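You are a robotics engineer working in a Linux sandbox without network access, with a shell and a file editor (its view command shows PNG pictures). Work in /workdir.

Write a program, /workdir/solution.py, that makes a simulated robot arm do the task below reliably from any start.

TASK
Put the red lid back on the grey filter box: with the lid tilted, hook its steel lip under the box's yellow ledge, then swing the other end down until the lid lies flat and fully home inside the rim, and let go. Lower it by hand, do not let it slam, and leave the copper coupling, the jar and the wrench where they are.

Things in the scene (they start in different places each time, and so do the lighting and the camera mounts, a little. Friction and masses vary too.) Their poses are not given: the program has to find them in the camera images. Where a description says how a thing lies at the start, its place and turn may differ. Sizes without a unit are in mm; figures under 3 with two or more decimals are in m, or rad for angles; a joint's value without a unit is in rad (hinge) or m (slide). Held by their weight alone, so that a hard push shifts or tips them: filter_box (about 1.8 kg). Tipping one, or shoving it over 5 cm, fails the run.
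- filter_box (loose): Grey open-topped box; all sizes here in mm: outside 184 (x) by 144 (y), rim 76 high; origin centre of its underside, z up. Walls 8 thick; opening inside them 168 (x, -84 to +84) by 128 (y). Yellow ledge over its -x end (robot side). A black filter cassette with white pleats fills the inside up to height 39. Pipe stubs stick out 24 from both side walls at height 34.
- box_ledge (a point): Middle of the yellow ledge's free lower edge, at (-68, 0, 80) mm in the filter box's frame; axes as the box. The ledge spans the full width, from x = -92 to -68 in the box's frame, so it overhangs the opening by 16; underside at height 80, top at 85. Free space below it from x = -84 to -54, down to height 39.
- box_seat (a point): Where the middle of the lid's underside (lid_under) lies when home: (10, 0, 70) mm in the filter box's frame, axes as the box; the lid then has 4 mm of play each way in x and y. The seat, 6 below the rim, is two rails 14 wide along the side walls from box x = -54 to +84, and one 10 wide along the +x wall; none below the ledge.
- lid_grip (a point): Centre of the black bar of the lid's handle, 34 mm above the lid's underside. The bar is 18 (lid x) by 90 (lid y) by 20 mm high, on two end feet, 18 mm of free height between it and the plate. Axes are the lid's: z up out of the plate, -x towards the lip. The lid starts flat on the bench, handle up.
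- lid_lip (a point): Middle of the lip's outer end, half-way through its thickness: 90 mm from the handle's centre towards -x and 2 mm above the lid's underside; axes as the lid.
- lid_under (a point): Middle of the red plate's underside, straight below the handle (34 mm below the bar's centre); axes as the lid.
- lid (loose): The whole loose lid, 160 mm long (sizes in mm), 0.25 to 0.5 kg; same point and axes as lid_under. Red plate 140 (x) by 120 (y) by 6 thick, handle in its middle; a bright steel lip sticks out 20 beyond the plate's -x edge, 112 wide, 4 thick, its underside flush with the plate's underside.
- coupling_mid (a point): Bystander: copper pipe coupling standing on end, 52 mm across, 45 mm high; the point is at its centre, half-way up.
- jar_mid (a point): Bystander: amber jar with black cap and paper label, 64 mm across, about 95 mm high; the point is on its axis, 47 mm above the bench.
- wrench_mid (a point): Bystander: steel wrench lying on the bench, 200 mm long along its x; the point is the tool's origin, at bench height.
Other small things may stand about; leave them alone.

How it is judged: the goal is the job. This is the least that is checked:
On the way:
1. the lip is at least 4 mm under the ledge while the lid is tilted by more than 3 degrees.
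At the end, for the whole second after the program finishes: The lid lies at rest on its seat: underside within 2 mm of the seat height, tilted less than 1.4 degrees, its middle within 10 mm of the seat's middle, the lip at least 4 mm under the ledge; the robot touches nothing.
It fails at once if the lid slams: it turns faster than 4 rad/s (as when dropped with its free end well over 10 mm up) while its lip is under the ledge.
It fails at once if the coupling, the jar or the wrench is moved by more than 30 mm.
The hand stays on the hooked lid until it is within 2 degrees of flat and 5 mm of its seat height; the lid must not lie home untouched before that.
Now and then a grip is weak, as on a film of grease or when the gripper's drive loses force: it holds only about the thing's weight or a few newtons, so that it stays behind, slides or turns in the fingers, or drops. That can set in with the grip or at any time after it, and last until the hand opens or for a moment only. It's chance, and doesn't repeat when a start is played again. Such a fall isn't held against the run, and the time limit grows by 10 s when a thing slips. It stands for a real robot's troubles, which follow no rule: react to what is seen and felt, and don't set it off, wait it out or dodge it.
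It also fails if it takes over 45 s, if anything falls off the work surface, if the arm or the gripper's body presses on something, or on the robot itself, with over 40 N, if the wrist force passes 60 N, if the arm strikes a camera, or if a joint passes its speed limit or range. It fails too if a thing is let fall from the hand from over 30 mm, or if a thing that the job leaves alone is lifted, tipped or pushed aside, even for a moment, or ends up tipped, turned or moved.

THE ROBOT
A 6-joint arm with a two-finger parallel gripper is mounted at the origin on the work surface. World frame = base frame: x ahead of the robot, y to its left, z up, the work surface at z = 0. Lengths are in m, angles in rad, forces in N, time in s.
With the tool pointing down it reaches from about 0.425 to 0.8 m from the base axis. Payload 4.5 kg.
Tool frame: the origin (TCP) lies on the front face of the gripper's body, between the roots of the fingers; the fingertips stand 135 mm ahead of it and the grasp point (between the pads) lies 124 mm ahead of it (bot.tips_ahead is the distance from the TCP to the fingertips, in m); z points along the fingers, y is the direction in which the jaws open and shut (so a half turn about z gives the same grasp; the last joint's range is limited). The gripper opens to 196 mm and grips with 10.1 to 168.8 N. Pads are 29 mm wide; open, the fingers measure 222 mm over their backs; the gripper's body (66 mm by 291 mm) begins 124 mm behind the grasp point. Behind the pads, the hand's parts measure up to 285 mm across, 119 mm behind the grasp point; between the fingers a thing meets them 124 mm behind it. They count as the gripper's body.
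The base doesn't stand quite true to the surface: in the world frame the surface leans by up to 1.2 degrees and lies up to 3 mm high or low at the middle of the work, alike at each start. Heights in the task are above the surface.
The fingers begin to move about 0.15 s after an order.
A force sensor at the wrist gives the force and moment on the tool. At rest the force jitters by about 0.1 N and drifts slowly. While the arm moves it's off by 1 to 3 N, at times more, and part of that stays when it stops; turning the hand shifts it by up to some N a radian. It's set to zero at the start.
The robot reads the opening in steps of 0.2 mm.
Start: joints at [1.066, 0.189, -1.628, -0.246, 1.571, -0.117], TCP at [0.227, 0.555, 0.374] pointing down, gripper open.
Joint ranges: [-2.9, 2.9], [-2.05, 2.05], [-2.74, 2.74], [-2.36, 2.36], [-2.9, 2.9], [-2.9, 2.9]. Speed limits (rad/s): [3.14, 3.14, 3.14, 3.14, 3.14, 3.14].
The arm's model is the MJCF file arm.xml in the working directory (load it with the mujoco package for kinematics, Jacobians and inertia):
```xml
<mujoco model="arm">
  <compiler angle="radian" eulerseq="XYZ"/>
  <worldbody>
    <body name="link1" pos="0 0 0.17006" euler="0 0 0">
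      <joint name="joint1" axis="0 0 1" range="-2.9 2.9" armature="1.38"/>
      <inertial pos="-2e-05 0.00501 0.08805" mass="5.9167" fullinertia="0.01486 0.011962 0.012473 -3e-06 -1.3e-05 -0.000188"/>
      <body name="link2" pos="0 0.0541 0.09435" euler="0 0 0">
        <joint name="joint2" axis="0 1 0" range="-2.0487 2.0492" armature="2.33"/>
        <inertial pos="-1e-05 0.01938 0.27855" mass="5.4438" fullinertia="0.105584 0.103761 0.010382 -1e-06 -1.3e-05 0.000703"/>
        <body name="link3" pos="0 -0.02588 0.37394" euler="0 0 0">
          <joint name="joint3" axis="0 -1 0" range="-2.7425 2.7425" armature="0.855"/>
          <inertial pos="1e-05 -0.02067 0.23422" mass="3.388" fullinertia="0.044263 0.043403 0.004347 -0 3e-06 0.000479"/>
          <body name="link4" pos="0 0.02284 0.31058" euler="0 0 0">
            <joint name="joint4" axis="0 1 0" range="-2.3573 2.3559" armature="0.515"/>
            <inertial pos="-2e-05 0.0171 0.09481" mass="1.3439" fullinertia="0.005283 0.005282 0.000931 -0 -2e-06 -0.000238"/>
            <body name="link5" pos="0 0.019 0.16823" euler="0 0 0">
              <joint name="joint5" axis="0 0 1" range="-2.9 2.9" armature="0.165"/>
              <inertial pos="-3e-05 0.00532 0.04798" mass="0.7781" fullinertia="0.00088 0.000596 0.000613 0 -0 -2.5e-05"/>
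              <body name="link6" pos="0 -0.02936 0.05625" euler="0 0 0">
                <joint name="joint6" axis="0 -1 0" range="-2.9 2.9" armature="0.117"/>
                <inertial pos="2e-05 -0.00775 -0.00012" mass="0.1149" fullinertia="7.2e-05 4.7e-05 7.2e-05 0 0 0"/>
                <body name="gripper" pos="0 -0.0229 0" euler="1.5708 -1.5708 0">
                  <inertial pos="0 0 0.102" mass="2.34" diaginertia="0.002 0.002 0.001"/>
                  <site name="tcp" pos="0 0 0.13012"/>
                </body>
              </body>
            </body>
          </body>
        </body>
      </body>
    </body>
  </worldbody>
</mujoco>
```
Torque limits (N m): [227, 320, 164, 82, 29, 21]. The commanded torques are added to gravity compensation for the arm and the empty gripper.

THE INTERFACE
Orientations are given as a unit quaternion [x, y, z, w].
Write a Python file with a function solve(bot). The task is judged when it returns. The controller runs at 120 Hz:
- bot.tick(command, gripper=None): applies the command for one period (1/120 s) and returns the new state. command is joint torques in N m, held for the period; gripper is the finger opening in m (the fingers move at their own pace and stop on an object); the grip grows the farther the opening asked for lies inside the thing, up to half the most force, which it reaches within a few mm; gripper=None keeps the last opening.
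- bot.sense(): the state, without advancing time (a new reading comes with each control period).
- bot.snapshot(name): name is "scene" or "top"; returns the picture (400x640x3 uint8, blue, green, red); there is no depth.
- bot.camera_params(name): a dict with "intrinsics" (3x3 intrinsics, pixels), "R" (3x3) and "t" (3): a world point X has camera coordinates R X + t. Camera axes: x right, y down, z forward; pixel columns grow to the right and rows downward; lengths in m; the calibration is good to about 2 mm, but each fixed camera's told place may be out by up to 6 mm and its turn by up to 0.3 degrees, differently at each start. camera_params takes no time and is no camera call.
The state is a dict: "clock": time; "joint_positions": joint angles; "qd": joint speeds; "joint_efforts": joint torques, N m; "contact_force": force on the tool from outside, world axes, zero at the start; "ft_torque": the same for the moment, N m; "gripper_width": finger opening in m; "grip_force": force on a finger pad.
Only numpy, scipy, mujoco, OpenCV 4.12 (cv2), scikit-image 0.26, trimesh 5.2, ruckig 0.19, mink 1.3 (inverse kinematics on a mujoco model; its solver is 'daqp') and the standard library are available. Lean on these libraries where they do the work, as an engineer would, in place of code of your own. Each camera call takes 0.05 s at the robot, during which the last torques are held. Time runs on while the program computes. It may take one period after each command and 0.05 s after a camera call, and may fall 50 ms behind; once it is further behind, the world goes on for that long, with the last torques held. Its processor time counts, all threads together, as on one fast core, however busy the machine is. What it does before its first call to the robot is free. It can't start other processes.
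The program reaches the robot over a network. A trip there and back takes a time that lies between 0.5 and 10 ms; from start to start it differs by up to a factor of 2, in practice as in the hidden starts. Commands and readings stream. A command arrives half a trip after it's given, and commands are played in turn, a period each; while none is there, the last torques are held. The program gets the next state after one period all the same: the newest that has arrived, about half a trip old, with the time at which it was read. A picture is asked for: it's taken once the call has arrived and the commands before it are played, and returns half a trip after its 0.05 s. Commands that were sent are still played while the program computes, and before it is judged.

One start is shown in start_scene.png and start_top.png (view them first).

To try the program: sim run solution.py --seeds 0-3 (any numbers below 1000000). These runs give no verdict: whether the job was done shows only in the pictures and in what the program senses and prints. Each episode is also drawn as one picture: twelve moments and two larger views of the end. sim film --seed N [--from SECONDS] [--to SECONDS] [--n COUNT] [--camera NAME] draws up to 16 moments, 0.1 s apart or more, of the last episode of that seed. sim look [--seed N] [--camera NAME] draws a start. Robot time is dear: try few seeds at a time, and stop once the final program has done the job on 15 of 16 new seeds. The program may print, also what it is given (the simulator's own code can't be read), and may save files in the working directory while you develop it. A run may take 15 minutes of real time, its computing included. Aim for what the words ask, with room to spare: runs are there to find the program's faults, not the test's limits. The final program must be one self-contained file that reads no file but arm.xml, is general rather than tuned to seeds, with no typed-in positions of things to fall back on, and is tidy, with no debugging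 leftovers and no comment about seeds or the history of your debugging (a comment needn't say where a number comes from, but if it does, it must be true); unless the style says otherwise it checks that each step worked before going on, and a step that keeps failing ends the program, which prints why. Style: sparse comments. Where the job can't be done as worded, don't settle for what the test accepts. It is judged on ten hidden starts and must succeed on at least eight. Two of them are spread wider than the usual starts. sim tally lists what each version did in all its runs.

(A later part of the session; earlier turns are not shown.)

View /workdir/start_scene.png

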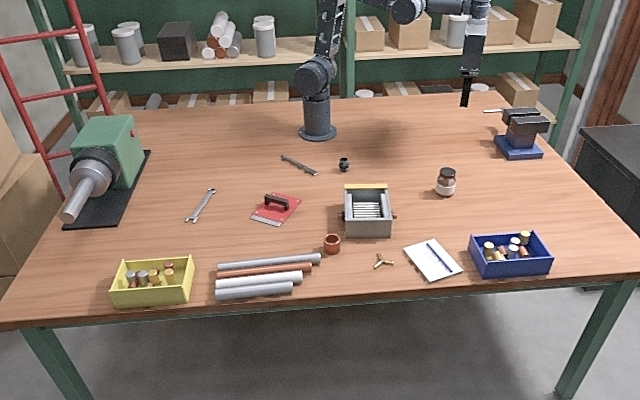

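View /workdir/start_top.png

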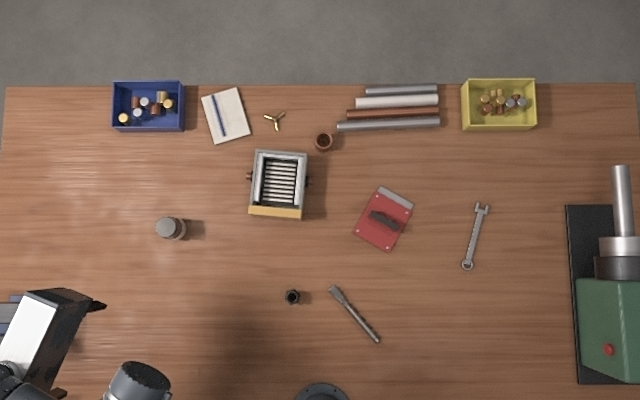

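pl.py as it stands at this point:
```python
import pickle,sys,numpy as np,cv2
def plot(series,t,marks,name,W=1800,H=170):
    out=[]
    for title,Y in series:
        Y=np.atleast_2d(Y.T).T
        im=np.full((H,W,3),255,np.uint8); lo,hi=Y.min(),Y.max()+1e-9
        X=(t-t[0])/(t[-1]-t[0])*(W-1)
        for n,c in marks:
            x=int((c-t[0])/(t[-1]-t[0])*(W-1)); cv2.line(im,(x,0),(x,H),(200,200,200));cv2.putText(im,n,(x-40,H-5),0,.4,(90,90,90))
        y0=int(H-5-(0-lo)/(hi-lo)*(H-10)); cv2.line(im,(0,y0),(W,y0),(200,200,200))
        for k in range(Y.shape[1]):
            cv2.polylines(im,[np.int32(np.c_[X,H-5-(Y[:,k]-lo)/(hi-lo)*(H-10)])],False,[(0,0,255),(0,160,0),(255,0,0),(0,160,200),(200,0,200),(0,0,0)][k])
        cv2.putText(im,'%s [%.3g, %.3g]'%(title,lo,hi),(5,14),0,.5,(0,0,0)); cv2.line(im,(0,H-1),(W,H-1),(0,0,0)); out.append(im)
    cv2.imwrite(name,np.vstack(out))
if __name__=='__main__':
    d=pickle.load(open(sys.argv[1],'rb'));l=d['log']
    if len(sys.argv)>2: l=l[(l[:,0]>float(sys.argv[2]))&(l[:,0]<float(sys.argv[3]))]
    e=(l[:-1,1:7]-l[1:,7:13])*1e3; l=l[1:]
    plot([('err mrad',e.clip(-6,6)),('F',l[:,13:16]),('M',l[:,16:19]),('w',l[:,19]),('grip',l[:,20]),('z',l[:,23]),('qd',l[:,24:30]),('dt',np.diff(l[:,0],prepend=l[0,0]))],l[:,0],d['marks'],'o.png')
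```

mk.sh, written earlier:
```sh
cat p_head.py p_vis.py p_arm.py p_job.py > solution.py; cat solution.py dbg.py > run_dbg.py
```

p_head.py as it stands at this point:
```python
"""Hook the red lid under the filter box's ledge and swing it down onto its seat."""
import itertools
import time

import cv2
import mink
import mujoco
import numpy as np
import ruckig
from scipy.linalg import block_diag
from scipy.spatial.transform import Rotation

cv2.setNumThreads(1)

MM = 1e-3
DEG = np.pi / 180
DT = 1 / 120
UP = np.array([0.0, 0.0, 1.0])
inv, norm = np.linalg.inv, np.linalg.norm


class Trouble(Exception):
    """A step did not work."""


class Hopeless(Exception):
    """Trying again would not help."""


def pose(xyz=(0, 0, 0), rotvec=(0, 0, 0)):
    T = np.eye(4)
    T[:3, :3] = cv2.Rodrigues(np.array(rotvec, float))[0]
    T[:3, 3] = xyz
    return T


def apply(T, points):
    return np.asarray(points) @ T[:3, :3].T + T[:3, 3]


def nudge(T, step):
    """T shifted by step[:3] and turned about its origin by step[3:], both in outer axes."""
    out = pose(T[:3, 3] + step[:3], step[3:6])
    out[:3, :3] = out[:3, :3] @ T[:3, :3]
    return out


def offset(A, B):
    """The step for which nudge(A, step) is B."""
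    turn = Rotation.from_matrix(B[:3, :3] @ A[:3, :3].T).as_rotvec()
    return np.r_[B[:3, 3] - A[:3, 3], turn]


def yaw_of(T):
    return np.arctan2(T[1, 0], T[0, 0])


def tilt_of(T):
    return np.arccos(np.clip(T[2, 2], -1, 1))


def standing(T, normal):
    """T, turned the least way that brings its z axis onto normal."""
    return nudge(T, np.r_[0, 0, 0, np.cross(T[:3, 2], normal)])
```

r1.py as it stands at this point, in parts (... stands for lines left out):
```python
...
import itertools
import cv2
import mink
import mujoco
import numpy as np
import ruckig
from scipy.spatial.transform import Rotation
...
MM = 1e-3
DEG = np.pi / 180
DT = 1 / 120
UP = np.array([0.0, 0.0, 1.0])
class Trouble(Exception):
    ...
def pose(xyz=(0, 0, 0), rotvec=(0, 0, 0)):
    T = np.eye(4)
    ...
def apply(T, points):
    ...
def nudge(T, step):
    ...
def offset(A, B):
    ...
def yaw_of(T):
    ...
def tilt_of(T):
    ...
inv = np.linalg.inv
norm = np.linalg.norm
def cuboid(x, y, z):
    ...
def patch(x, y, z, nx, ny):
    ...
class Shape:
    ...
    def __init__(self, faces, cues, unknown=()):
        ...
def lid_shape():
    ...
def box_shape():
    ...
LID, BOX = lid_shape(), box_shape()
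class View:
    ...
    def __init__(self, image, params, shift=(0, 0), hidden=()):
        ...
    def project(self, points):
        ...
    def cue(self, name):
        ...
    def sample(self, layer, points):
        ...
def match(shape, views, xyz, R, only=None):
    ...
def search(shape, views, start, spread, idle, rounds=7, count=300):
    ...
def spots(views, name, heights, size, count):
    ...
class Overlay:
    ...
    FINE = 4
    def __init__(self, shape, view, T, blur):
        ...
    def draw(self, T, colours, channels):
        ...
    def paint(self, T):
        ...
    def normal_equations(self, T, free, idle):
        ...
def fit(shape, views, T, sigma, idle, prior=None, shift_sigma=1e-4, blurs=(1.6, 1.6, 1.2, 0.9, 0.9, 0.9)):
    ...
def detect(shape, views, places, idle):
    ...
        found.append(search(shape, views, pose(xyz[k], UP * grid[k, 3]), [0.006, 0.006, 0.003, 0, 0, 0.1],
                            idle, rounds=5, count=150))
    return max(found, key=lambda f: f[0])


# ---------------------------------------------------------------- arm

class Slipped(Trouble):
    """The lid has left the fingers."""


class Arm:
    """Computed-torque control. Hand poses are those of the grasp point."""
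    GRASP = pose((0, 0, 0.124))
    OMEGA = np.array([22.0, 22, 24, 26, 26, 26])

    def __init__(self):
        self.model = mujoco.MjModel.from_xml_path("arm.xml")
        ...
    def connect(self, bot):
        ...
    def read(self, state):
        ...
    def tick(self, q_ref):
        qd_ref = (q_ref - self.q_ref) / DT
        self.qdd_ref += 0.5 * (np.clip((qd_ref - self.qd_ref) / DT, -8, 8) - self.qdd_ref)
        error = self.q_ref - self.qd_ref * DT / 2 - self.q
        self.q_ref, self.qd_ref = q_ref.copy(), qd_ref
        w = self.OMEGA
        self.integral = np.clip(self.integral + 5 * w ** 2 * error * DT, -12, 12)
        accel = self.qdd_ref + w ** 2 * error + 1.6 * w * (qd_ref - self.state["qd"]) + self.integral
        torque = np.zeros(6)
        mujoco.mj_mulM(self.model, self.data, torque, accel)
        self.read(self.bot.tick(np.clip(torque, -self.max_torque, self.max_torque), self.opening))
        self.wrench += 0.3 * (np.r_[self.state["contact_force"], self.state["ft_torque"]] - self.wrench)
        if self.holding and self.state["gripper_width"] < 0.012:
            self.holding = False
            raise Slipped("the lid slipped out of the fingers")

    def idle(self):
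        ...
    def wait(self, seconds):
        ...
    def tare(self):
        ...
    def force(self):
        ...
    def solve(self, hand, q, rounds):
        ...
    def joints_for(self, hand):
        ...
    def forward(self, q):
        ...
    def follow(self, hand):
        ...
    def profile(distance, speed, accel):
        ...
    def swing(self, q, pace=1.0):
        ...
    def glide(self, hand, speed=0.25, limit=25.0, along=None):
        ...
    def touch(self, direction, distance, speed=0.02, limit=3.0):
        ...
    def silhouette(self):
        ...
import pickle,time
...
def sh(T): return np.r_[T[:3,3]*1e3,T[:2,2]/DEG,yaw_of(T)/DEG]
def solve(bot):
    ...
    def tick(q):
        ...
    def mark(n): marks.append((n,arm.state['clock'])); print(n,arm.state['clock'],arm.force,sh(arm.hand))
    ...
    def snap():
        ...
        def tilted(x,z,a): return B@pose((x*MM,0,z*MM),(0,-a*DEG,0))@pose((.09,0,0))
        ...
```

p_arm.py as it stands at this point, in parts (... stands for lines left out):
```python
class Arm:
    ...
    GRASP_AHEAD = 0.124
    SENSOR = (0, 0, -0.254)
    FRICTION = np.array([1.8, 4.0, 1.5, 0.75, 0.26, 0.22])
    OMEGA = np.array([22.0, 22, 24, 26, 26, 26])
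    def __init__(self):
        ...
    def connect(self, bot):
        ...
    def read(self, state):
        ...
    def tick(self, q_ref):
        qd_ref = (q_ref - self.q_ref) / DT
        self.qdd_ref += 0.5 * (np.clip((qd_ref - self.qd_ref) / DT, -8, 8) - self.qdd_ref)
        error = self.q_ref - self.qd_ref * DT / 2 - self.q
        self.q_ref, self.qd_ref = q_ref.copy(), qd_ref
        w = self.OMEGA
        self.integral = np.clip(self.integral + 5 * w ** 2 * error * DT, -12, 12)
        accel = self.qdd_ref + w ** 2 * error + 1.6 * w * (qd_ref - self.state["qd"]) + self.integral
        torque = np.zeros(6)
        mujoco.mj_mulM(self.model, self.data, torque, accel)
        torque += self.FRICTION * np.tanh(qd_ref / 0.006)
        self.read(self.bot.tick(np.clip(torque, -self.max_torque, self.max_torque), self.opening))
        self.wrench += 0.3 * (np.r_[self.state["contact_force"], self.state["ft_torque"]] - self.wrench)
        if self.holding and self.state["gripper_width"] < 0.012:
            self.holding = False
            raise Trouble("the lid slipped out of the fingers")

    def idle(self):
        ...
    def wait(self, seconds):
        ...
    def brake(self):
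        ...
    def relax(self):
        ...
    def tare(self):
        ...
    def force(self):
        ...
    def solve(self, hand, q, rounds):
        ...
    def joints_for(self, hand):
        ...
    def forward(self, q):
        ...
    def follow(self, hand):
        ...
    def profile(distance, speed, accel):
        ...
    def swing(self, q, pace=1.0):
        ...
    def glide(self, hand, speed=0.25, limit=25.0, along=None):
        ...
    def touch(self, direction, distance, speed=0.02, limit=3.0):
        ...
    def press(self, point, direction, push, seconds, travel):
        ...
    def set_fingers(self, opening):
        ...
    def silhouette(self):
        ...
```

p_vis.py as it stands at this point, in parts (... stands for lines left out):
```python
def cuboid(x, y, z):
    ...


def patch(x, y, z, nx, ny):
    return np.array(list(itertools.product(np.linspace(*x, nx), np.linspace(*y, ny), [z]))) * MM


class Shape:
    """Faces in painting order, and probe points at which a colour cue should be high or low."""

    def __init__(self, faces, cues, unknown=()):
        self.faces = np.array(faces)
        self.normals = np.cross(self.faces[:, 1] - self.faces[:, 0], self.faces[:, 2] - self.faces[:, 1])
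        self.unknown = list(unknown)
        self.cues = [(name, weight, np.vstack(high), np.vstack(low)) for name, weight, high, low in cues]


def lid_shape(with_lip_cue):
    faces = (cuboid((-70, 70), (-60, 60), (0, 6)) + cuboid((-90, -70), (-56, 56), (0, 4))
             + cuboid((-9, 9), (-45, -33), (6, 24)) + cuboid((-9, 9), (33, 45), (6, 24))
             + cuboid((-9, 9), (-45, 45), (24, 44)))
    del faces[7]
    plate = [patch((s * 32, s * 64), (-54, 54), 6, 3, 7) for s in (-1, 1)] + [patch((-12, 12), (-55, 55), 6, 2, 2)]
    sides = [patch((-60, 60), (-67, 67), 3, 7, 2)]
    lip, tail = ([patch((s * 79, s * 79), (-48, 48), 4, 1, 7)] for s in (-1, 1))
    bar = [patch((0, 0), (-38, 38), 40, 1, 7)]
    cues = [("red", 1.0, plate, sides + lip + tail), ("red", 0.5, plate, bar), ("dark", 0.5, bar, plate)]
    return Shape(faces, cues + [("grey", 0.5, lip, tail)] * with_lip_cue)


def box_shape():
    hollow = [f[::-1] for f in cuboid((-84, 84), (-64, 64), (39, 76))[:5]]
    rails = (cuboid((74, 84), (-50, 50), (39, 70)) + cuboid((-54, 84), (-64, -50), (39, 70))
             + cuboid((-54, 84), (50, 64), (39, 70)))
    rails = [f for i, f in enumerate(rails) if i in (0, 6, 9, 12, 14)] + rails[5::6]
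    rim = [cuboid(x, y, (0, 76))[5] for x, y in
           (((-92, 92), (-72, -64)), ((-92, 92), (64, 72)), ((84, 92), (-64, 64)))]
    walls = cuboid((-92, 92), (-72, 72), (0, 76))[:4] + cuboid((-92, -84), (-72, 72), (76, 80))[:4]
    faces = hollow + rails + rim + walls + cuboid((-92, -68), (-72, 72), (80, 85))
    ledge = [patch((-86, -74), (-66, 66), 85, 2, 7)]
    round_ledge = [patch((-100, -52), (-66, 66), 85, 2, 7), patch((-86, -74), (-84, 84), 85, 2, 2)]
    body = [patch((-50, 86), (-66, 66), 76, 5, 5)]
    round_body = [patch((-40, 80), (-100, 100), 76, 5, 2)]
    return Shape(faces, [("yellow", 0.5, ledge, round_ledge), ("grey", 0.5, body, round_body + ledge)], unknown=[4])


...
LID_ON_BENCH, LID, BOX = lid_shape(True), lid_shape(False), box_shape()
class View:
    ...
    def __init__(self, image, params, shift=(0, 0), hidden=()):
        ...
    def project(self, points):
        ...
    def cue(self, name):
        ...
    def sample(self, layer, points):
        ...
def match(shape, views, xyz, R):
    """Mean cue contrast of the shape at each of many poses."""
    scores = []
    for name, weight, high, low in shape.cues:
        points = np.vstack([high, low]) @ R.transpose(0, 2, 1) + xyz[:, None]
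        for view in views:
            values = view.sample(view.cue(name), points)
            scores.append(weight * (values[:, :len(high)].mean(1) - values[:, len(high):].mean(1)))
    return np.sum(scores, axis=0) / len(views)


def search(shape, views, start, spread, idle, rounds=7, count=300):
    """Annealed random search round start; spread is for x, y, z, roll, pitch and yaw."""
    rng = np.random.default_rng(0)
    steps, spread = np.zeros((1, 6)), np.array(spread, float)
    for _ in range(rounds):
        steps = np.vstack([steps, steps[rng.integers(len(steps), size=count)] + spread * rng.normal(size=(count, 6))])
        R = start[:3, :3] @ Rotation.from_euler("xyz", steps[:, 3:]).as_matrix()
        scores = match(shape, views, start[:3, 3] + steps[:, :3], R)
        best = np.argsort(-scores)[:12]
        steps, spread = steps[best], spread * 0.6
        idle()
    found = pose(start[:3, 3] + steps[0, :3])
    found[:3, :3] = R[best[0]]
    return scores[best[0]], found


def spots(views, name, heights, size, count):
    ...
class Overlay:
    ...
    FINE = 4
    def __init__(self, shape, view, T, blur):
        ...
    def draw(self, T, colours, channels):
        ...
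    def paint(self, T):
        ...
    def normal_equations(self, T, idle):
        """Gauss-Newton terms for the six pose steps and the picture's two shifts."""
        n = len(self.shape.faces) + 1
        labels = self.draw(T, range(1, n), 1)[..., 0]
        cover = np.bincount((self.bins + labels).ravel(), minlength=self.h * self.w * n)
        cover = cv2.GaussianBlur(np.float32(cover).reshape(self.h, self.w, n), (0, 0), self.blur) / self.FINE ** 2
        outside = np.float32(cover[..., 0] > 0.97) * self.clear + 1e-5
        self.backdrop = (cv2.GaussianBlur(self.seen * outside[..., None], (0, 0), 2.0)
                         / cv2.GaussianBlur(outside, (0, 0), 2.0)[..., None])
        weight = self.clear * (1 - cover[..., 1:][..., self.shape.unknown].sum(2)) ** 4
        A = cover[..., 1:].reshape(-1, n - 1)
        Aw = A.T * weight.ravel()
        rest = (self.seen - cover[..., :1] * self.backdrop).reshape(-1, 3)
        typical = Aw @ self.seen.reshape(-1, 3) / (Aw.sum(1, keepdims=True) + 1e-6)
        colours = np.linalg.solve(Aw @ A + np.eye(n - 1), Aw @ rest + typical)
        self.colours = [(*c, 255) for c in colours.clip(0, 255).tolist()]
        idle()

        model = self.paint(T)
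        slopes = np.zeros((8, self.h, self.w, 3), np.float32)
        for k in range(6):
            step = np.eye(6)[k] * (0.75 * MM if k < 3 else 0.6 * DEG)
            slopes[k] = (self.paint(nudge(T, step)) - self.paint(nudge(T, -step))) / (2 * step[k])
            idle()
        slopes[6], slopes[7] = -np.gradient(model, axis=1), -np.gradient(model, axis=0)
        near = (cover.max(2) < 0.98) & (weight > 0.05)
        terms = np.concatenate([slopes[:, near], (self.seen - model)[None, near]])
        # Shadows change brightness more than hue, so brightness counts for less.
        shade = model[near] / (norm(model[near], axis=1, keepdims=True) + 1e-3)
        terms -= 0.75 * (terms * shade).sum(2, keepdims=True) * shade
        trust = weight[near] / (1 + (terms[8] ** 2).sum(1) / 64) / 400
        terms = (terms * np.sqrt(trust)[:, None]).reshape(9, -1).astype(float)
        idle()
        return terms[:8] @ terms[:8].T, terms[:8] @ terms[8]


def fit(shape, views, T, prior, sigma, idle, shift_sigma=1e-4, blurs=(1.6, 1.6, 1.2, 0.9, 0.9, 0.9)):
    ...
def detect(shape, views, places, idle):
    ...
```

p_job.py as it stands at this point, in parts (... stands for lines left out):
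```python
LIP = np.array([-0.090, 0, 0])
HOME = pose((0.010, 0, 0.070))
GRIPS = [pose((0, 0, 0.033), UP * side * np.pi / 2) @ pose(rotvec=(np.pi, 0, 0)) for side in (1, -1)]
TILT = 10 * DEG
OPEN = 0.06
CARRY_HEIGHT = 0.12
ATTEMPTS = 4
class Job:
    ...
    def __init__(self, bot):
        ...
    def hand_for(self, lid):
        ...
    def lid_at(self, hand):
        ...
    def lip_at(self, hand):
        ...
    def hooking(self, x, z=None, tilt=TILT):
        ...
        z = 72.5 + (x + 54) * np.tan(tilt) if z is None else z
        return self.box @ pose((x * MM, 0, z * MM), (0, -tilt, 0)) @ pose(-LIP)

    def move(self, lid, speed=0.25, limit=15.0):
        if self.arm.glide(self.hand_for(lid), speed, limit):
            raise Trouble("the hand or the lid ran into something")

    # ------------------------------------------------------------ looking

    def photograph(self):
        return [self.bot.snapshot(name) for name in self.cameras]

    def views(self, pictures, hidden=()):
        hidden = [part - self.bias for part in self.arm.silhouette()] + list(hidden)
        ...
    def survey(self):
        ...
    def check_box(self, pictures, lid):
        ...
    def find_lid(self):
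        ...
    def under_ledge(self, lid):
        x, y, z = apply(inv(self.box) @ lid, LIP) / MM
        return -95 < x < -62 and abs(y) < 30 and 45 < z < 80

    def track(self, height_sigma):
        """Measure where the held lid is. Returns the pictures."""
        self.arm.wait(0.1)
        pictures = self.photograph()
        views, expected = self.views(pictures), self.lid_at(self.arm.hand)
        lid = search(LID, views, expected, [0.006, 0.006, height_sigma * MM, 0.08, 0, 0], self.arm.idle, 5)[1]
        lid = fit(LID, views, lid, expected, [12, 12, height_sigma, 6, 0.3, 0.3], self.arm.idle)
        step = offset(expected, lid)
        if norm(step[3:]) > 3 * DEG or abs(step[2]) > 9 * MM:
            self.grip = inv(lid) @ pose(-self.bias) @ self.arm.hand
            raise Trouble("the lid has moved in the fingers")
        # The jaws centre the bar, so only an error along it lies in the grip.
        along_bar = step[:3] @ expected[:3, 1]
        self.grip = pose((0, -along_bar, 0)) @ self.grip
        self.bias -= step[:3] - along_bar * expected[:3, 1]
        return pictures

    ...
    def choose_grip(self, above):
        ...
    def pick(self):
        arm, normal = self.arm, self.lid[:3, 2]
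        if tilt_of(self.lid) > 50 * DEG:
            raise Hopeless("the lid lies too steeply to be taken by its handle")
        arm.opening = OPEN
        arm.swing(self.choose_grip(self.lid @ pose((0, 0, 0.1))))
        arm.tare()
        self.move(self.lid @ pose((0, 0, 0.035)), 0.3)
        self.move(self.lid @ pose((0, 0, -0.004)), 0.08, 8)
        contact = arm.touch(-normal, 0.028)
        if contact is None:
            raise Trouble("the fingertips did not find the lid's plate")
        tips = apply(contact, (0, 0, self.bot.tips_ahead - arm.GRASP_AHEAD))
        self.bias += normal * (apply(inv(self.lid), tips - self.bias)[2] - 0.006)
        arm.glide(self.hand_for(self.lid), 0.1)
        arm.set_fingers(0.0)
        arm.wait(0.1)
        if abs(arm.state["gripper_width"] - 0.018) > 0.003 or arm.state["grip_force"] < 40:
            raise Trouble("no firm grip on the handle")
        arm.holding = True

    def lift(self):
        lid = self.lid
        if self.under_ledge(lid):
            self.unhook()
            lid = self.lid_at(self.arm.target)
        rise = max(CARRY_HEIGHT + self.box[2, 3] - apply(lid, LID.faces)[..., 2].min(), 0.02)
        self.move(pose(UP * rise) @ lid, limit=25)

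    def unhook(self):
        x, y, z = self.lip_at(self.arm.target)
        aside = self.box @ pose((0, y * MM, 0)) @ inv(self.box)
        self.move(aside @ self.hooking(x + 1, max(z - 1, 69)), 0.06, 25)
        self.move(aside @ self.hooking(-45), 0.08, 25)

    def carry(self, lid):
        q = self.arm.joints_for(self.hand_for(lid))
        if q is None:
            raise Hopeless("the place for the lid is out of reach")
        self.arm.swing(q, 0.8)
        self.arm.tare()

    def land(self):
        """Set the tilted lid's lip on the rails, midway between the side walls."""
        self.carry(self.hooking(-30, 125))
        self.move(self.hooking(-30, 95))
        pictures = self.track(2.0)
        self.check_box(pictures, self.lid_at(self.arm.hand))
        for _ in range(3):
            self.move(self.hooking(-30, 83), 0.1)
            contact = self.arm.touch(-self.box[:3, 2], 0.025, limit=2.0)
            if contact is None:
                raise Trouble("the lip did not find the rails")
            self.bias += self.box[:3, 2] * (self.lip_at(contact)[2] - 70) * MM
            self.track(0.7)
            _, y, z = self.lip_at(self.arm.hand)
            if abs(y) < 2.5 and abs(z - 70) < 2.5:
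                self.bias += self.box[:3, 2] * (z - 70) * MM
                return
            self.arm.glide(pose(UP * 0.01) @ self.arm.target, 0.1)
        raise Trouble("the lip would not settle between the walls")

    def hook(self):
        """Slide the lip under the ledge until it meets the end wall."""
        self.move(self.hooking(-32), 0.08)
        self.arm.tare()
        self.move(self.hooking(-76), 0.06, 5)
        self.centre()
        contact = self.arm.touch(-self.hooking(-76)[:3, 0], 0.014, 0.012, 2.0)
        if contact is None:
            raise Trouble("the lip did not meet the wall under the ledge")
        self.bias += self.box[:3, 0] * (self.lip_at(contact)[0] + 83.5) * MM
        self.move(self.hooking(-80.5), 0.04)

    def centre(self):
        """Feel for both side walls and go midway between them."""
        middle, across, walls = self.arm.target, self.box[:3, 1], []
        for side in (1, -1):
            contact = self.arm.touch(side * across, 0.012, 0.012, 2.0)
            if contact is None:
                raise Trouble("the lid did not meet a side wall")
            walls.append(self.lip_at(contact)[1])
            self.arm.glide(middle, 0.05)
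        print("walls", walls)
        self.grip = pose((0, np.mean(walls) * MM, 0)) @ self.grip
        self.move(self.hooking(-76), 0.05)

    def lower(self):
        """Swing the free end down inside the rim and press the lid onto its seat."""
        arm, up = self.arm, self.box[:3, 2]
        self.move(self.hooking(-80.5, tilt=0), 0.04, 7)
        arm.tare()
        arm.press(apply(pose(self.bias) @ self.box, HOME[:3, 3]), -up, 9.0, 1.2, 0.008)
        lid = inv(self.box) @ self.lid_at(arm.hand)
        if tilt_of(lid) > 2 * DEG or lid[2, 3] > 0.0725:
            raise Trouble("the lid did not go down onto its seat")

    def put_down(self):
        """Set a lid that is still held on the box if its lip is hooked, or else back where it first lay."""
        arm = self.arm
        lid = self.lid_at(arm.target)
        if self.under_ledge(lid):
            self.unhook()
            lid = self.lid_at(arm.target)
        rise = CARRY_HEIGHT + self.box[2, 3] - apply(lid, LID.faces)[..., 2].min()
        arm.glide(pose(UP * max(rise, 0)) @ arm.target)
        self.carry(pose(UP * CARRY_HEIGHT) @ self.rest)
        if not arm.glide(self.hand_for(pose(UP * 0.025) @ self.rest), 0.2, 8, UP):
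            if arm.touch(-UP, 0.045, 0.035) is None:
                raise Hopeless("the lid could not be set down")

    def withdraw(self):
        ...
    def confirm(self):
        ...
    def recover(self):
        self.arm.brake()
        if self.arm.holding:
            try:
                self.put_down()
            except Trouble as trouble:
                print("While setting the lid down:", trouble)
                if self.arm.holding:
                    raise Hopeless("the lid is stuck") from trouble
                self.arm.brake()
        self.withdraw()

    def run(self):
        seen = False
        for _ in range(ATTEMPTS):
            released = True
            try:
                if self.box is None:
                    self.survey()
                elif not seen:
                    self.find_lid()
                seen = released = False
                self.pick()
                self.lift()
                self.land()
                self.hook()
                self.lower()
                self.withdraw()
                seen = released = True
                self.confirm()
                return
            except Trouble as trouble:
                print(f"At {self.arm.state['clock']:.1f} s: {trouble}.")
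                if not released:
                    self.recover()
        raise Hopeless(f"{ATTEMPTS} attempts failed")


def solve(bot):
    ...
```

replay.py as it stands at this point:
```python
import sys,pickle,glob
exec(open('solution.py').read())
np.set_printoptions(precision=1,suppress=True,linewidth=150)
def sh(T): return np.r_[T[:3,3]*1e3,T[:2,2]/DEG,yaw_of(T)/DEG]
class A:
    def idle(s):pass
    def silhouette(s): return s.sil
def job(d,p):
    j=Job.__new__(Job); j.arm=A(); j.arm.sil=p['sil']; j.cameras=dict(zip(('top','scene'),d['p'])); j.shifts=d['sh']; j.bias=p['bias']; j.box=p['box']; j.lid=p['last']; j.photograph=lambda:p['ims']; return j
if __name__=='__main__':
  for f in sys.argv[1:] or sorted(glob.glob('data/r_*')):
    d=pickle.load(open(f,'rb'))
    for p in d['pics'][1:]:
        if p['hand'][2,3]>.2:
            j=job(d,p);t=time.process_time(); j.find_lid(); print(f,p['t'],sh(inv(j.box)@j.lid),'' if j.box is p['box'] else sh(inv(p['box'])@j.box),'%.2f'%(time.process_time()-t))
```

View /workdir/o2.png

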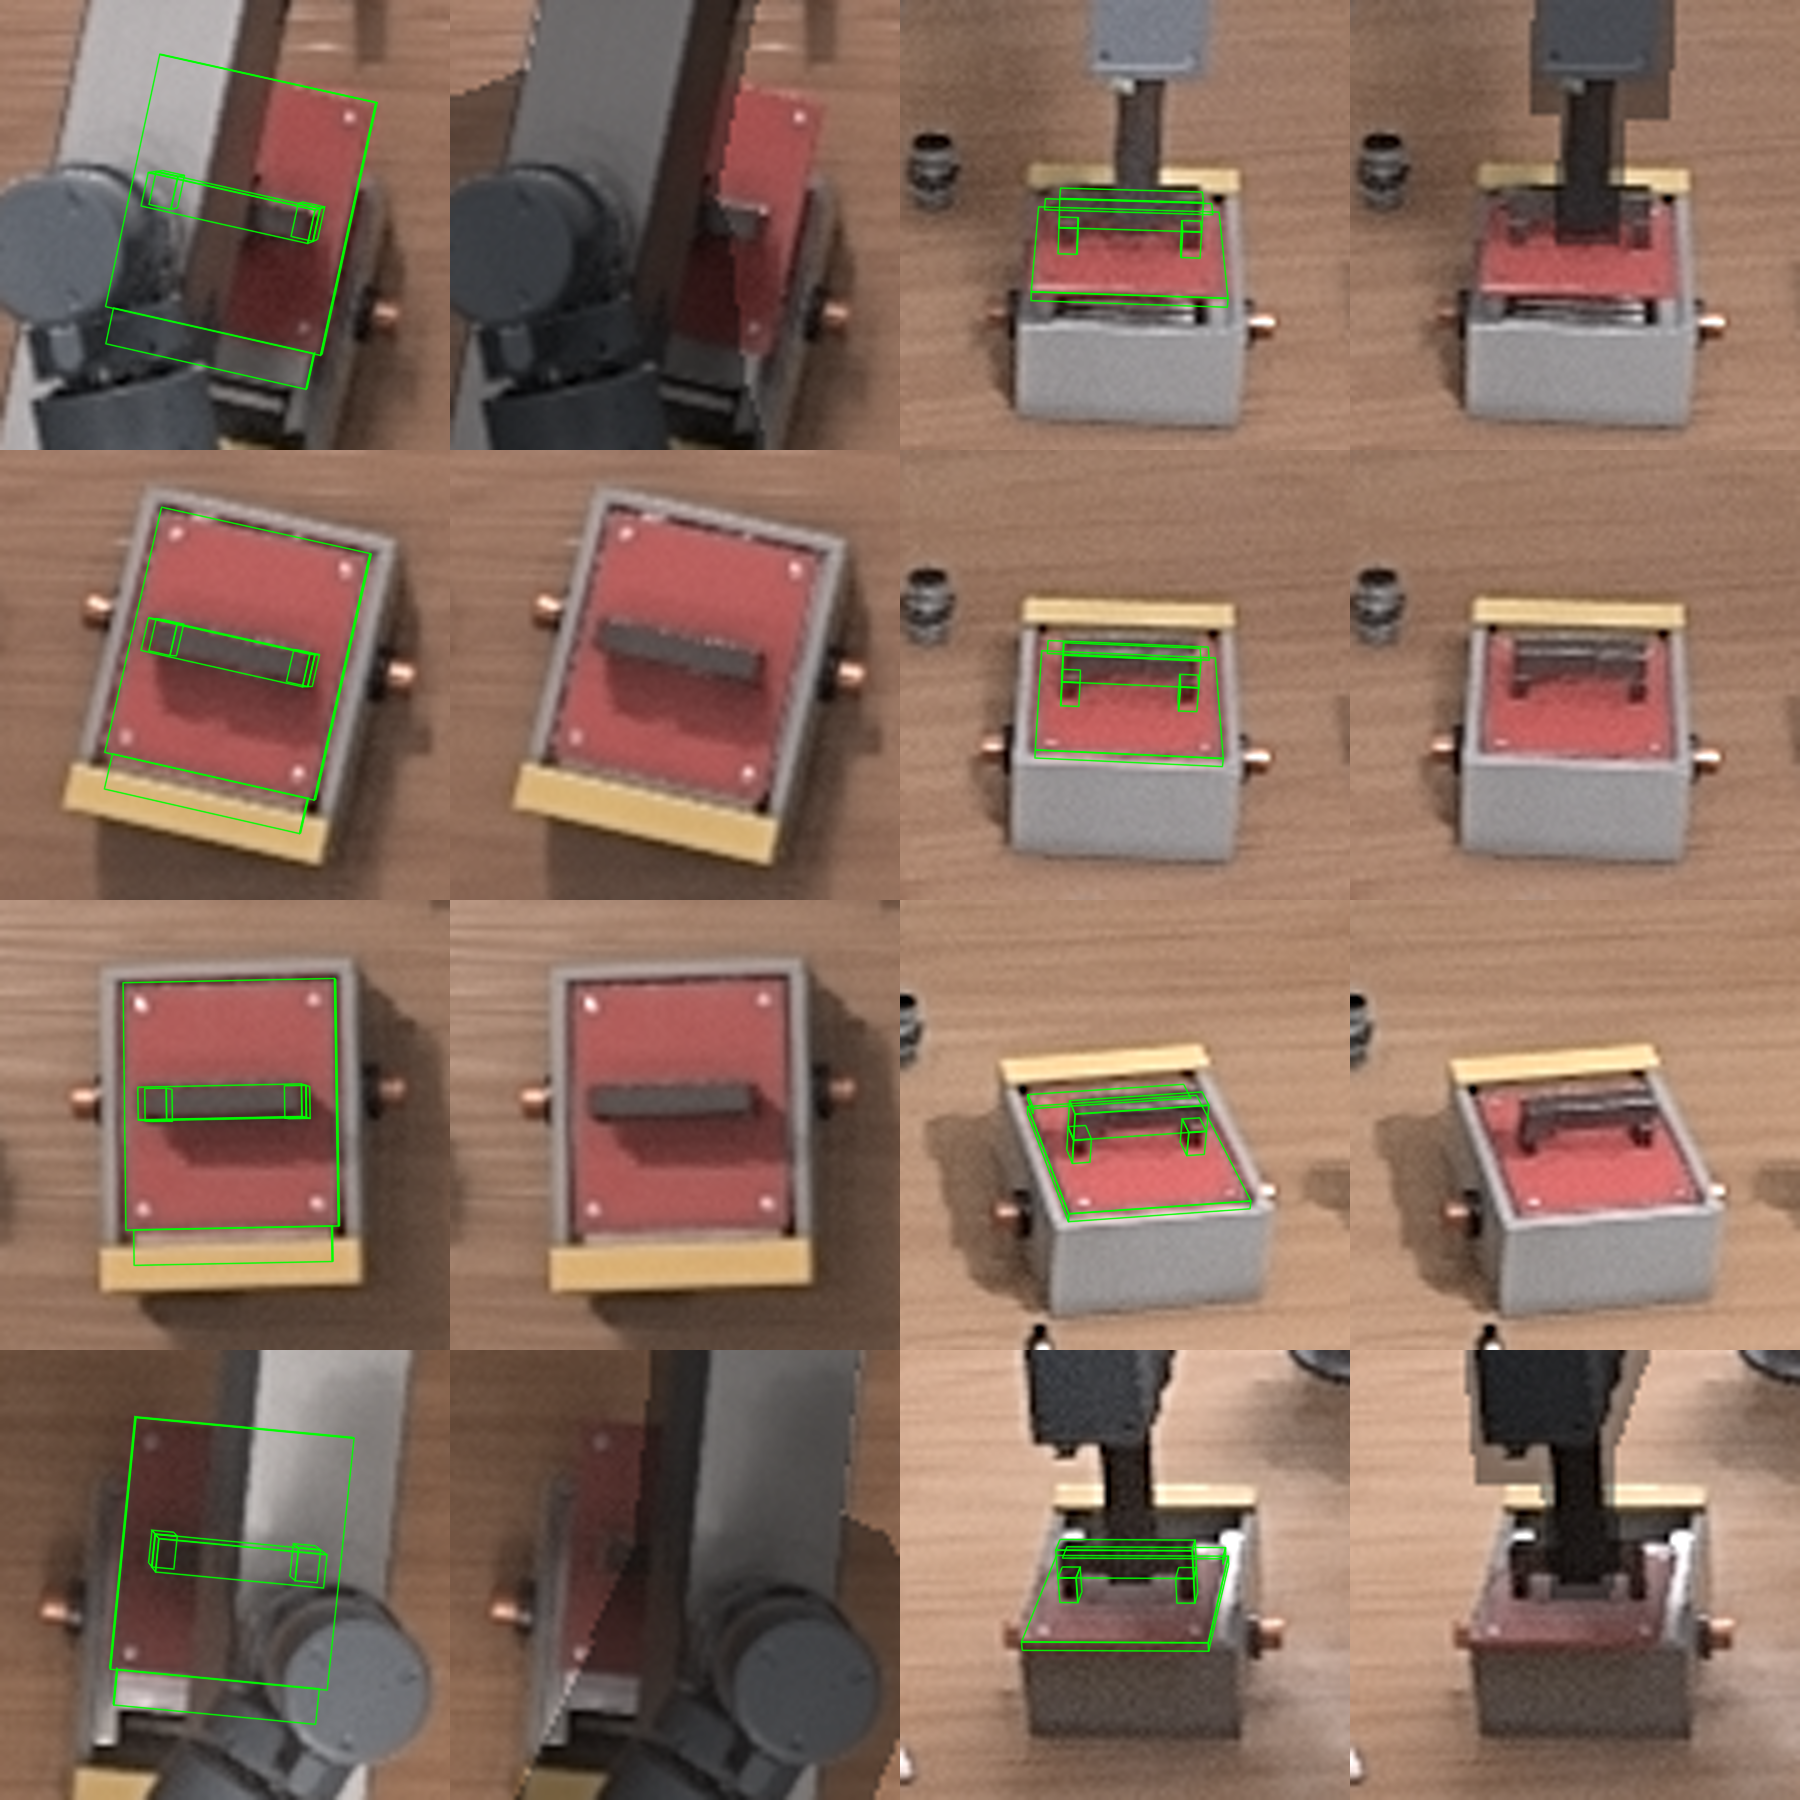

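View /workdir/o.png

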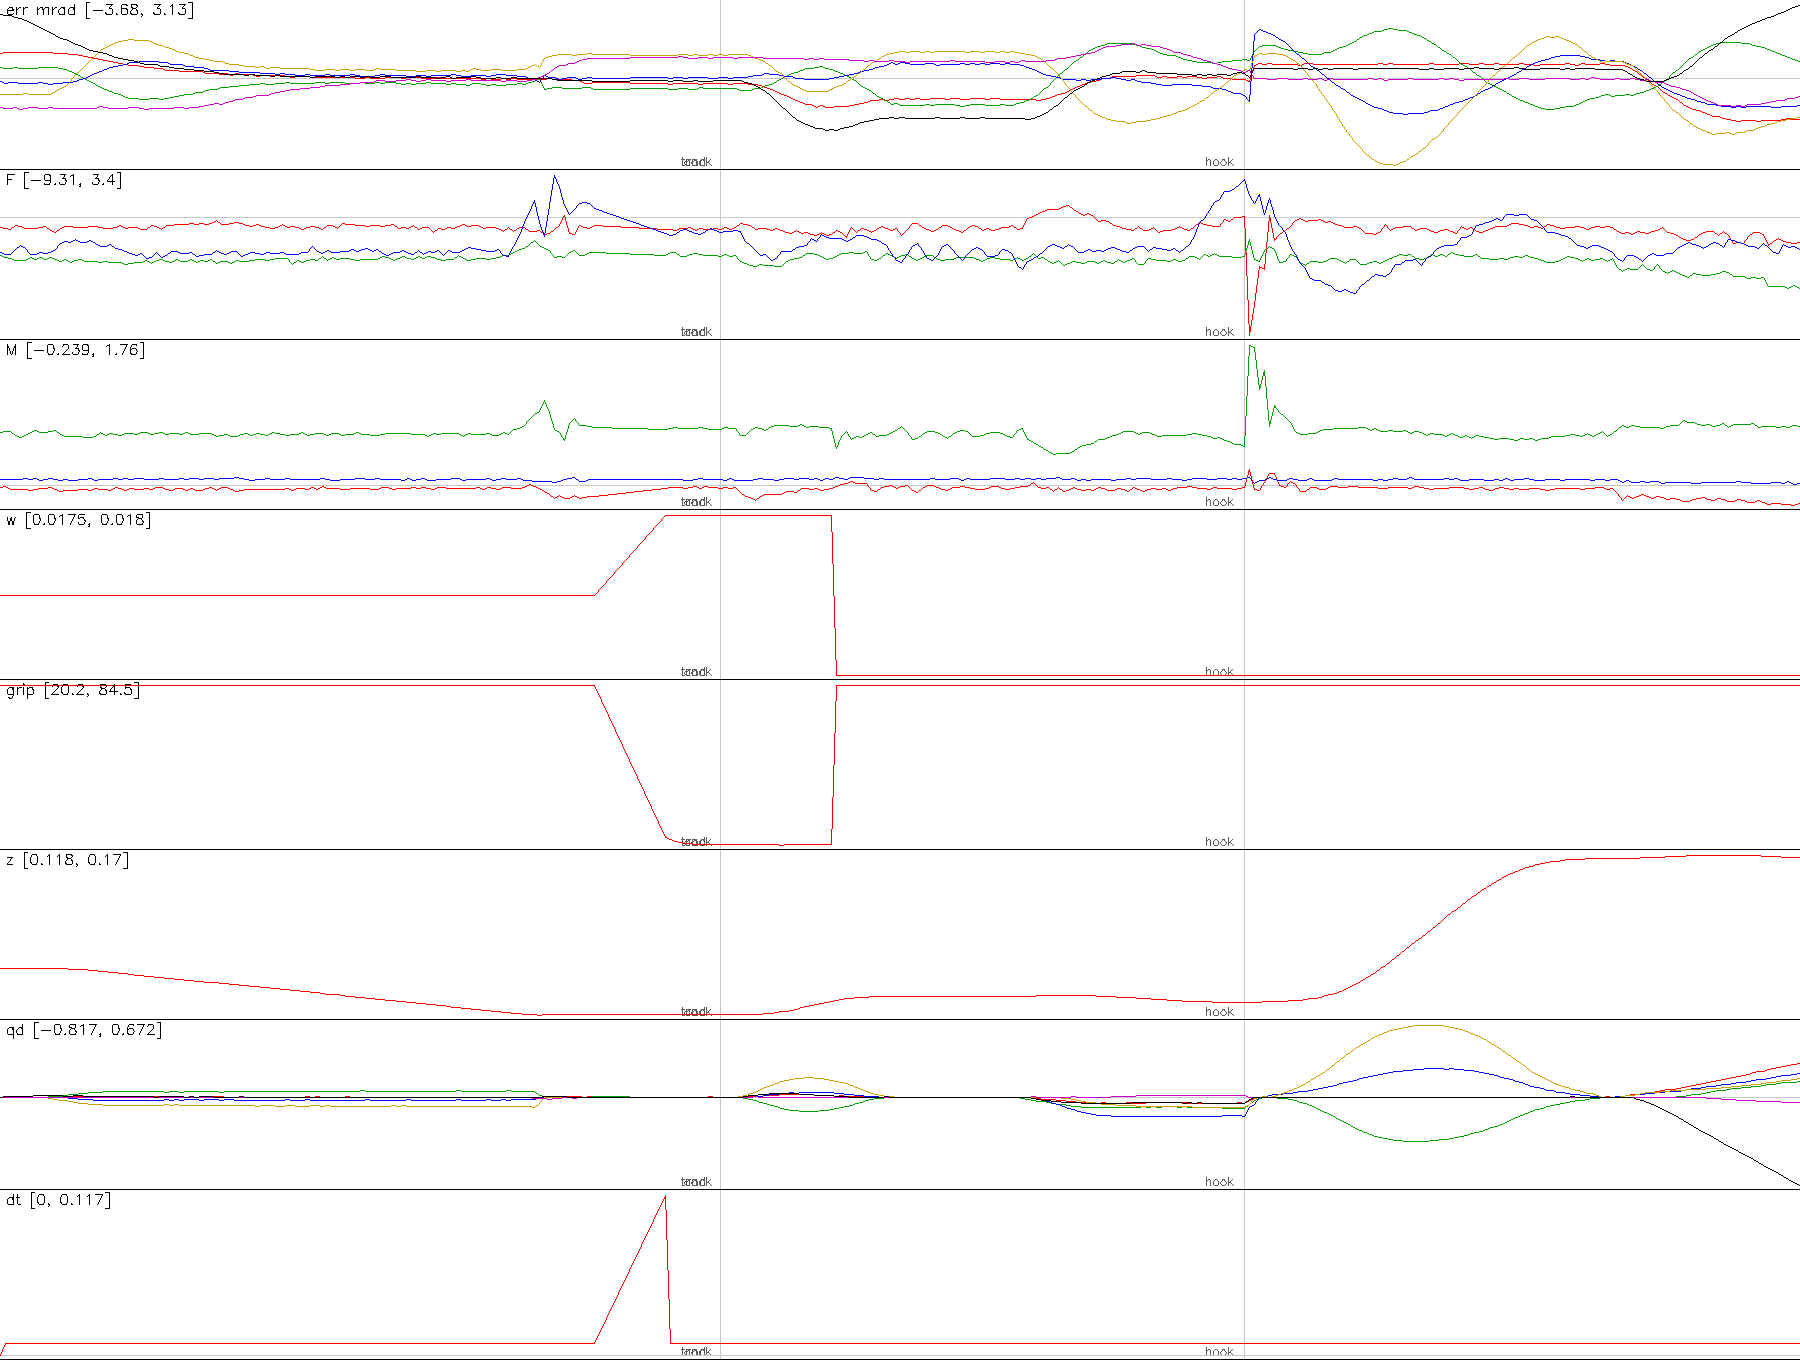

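```bash
cd /workdir; python - <<'E'
s=open('p_head.py').read()
s=s.replace('''class Hopeless''','''class Slipped(Trouble):
    """The lid has moved in the fingers or left them."""


class Hopeless''')
open('p_head.py','w').write(s)
s=open('p_arm.py').read()
s=s.replace('raise Trouble("the lid slipped','raise Slipped("the lid slipped')
open('p_arm.py','w').write(s)

s=open('p_vis.py').read()
s=s.replace('''should be high or low."""

    def __init__(self, faces, cues, unknown=()):''','''should be high or low.

    patterned lists faces of no one colour; blocker is a part's corners that may hide probe points.
    """

    def __init__(self, faces, cues, patterned=(), blocker=None):''')
s=s.replace("self.unknown = list(unknown)","self.patterned, self.blocker = list(patterned), blocker").replace("unknown=[4]","patterned=[4]").replace("shape.unknown","shape.patterned")
s=s.replace("* with_lip_cue)","* with_lip_cue,\n                 blocker=np.array([(-11, -47, 22), (11, 47, 46)]) * MM)")
s=s.replace('''

def lid_shape(''','''
    def visible(self, points, eyes):
        """Which probe points each eye (given in the shape's frame) sees past the blocker."""
        if self.blocker is None:
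            return np.ones((len(eyes), len(points)), bool)
        enter, leave = -np.inf, np.inf
        for axis in range(3):
            a, b = ((side - points[:, axis]) / (eyes[:, None, axis] + 1e-9) for side in self.blocker[:, axis])
            enter, leave = np.maximum(enter, np.minimum(a, b)), np.minimum(leave, np.maximum(a, b))
        return (enter > leave) | (enter < 0)


def lid_shape(''')
a=s.index("    scores = []\n"); b=s.index("def search(")
s=s[:a]+'''    score = 0
    for view in views:
        eyes = ((view.eye - xyz)[:, None] @ R)[:, 0]
        for name, weight, high, low in shape.cues:
            for sign, points in ((1, high), (-1, low)):
                values = view.sample(view.cue(name), points @ R.transpose(0, 2, 1) + xyz[:, None])
                seen = shape.visible(points, eyes)
                score += sign * weight * (values * seen).sum(1) / np.maximum(seen.sum(1), 1)
    return score / len(views)


'''+s[b:]
open('p_vis.py','w').write(s)

s=open('p_job.py').read()
a=s.index("    def centre(self)"); b=s.index("    def lower(self)")
s=s[:a]+s[b:]
s=s.replace("        self.centre()\n","")
s=s.replace('''        self.carry(self.hooking(-30, 125))
        self.move(self.hooking(-30, 95))
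        pictures = self.track(2.0)
        self.check_box(pictures, self.lid_at(self.arm.hand))
''','''        self.move(self.hooking(-30, 98), 0.15)
        self.track(2.0)
''')
s=s.replace('''is. Returns the pictures."""
        self.arm.wait(0.1)
        pictures = self.photograph()
        views, expected = self.views(pictures),''','''is."""
        self.arm.wait(0.1)
        views, expected = self.views(self.photograph()),''').replace("        return pictures\n","")
s=s.replace('raise Trouble("the lid has moved','raise Slipped("the lid has moved')
s=s.replace("-95 < x < -62","-95 < x < -58")
s=s.replace('''        self.bias += normal * (apply(inv(self.lid), tips - self.bias)[2] - 0.006)
''','''        error = normal * (apply(inv(self.lid), tips - self.bias)[2] - 0.006)
        if self.lid[2, 3] < self.rest[2, 3] + 0.01:
            self.bias += error
        else:
            self.lid = pose(error) @ self.lid
''')
a=s.index("    def lift(self)"); b=s.index("    def carry(")
s=s[:a]+'''    def unhook(self):
        """If the lip is under the ledge, tilt the lid about the rails' ends and draw it out."""
        lid = self.lid_at(self.arm.target)
        if self.under_ledge(lid):
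            x, y, z = self.lip_at(self.arm.target)
            slope = (inv(self.box) @ lid)[2, 0]
            above_rails = z - (x + 54) * slope - 70
            shift = pose(self.box[:3, :3] @ [0, y * MM, (above_rails - 0.5) * MM])
            self.move(shift @ self.hooking(x + 1), 0.06, 25)
            self.move(shift @ self.hooking(-45), 0.08, 25)

    def lift(self):
        self.unhook()
        lid = self.lid_at(self.arm.target)
        rise = CARRY_HEIGHT + self.box[2, 3] - apply(lid, LID.faces)[..., 2].min()
        self.move(pose(UP * max(rise, 0)) @ lid, limit=25)

'''+s[b:]
a=s.index("    def put_down(self)"); b=s.index("        self.carry(pose(UP * CARRY")
s=s[:a]+'''    def insert(self):
        """Land, hook and lower; if the lid jams, back out and try once more."""
        for last in (False, True):
            try:
                self.land()
                self.hook()
                self.lower()
                return
            except Trouble as trouble:
                if last or isinstance(trouble, Slipped):
                    raise
                self.report(trouble)
                self.unhook()

    def put_down(self):
        """Set the held lid back where it first lay."""
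        arm = self.arm
        self.lift()
'''+s[b:]
s=s.replace('''                self.land()
                self.hook()
                self.lower()
                self.withdraw()''','''                self.carry(self.hooking(-30, 125))
                self.insert()
                self.withdraw()''')
s=s.replace('''print(f"At {self.arm.state['clock']:.1f} s: {trouble}.")''','self.report(trouble)').replace('print("While setting the lid down:", trouble)','self.report(trouble)')
s=s.replace('''    # ------------------------------------------------------------ looking''','''    def report(self, trouble):
        print(f"At {self.arm.state['clock']:.1f} s: {trouble}.")

    # ------------------------------------------------------------ looking''')
open('p_job.py','w').write(s)
E
sh mk.sh; export OMP_NUM_THREADS=1 OPENBLAS_NUM_THREADS=1
python - <<'E'
s=open('/workdir/replay.py').read()
s=s.replace("j.box=p['box']","j.box=d['pics'][1]['box']").replace("j.box is p['box'] else sh(inv(p['box'])","j.box is d['pics'][1]['box'] else sh(inv(d['pics'][1]['box'])")
open('/workdir/replay.py','w').write(s)
E
python replay.py; python pl.py data/r_55_21.pkl 36 53
```

View /workdir/o.png

```text
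data/r_43_-27.pkl 20.8667 [ 9.2 -0.8 70.3  0.2 -0.9  0. ]  0.48
data/r_44_22.pkl 20.9833 [10.  -0.4 74.   1.5  1.8  0.6]  0.44
data/r_46_-19.pkl 17.9167 [109.2 289.9   0.2  -1.   -0.  116. ]  0.46
data/r_46_-19.pkl 38.3583 [ 9.2  3.  85.2  3.5 -5.2 -0.3]  0.44
data/r_52_19.pkl 20.2583 [ 8.2  0.4 69.2  0.1  1.6  0.7]  0.44
data/r_52_19.pkl 43.9667 [  65.  -213.9    0.8    1.2   -0.3   90.4]  0.43
data/r_55_-23.pkl 21.1417 [11.1 -1.9 66.1 -0.8 -1.1 -0.6]  0.50
data/r_55_21.pkl 20.55 [ 9.7 -0.2 71.4  0.1  1.1 -0.3]  0.45
data/r_55_21.pkl 39.575 [ 8.  -0.  71.4  1.   0.8 -0. ]  0.46
data/r_55_21.pkl 55.1667 [ -73.5 -399.7    4.8   -0.1    0.1   72.3]  0.46
```

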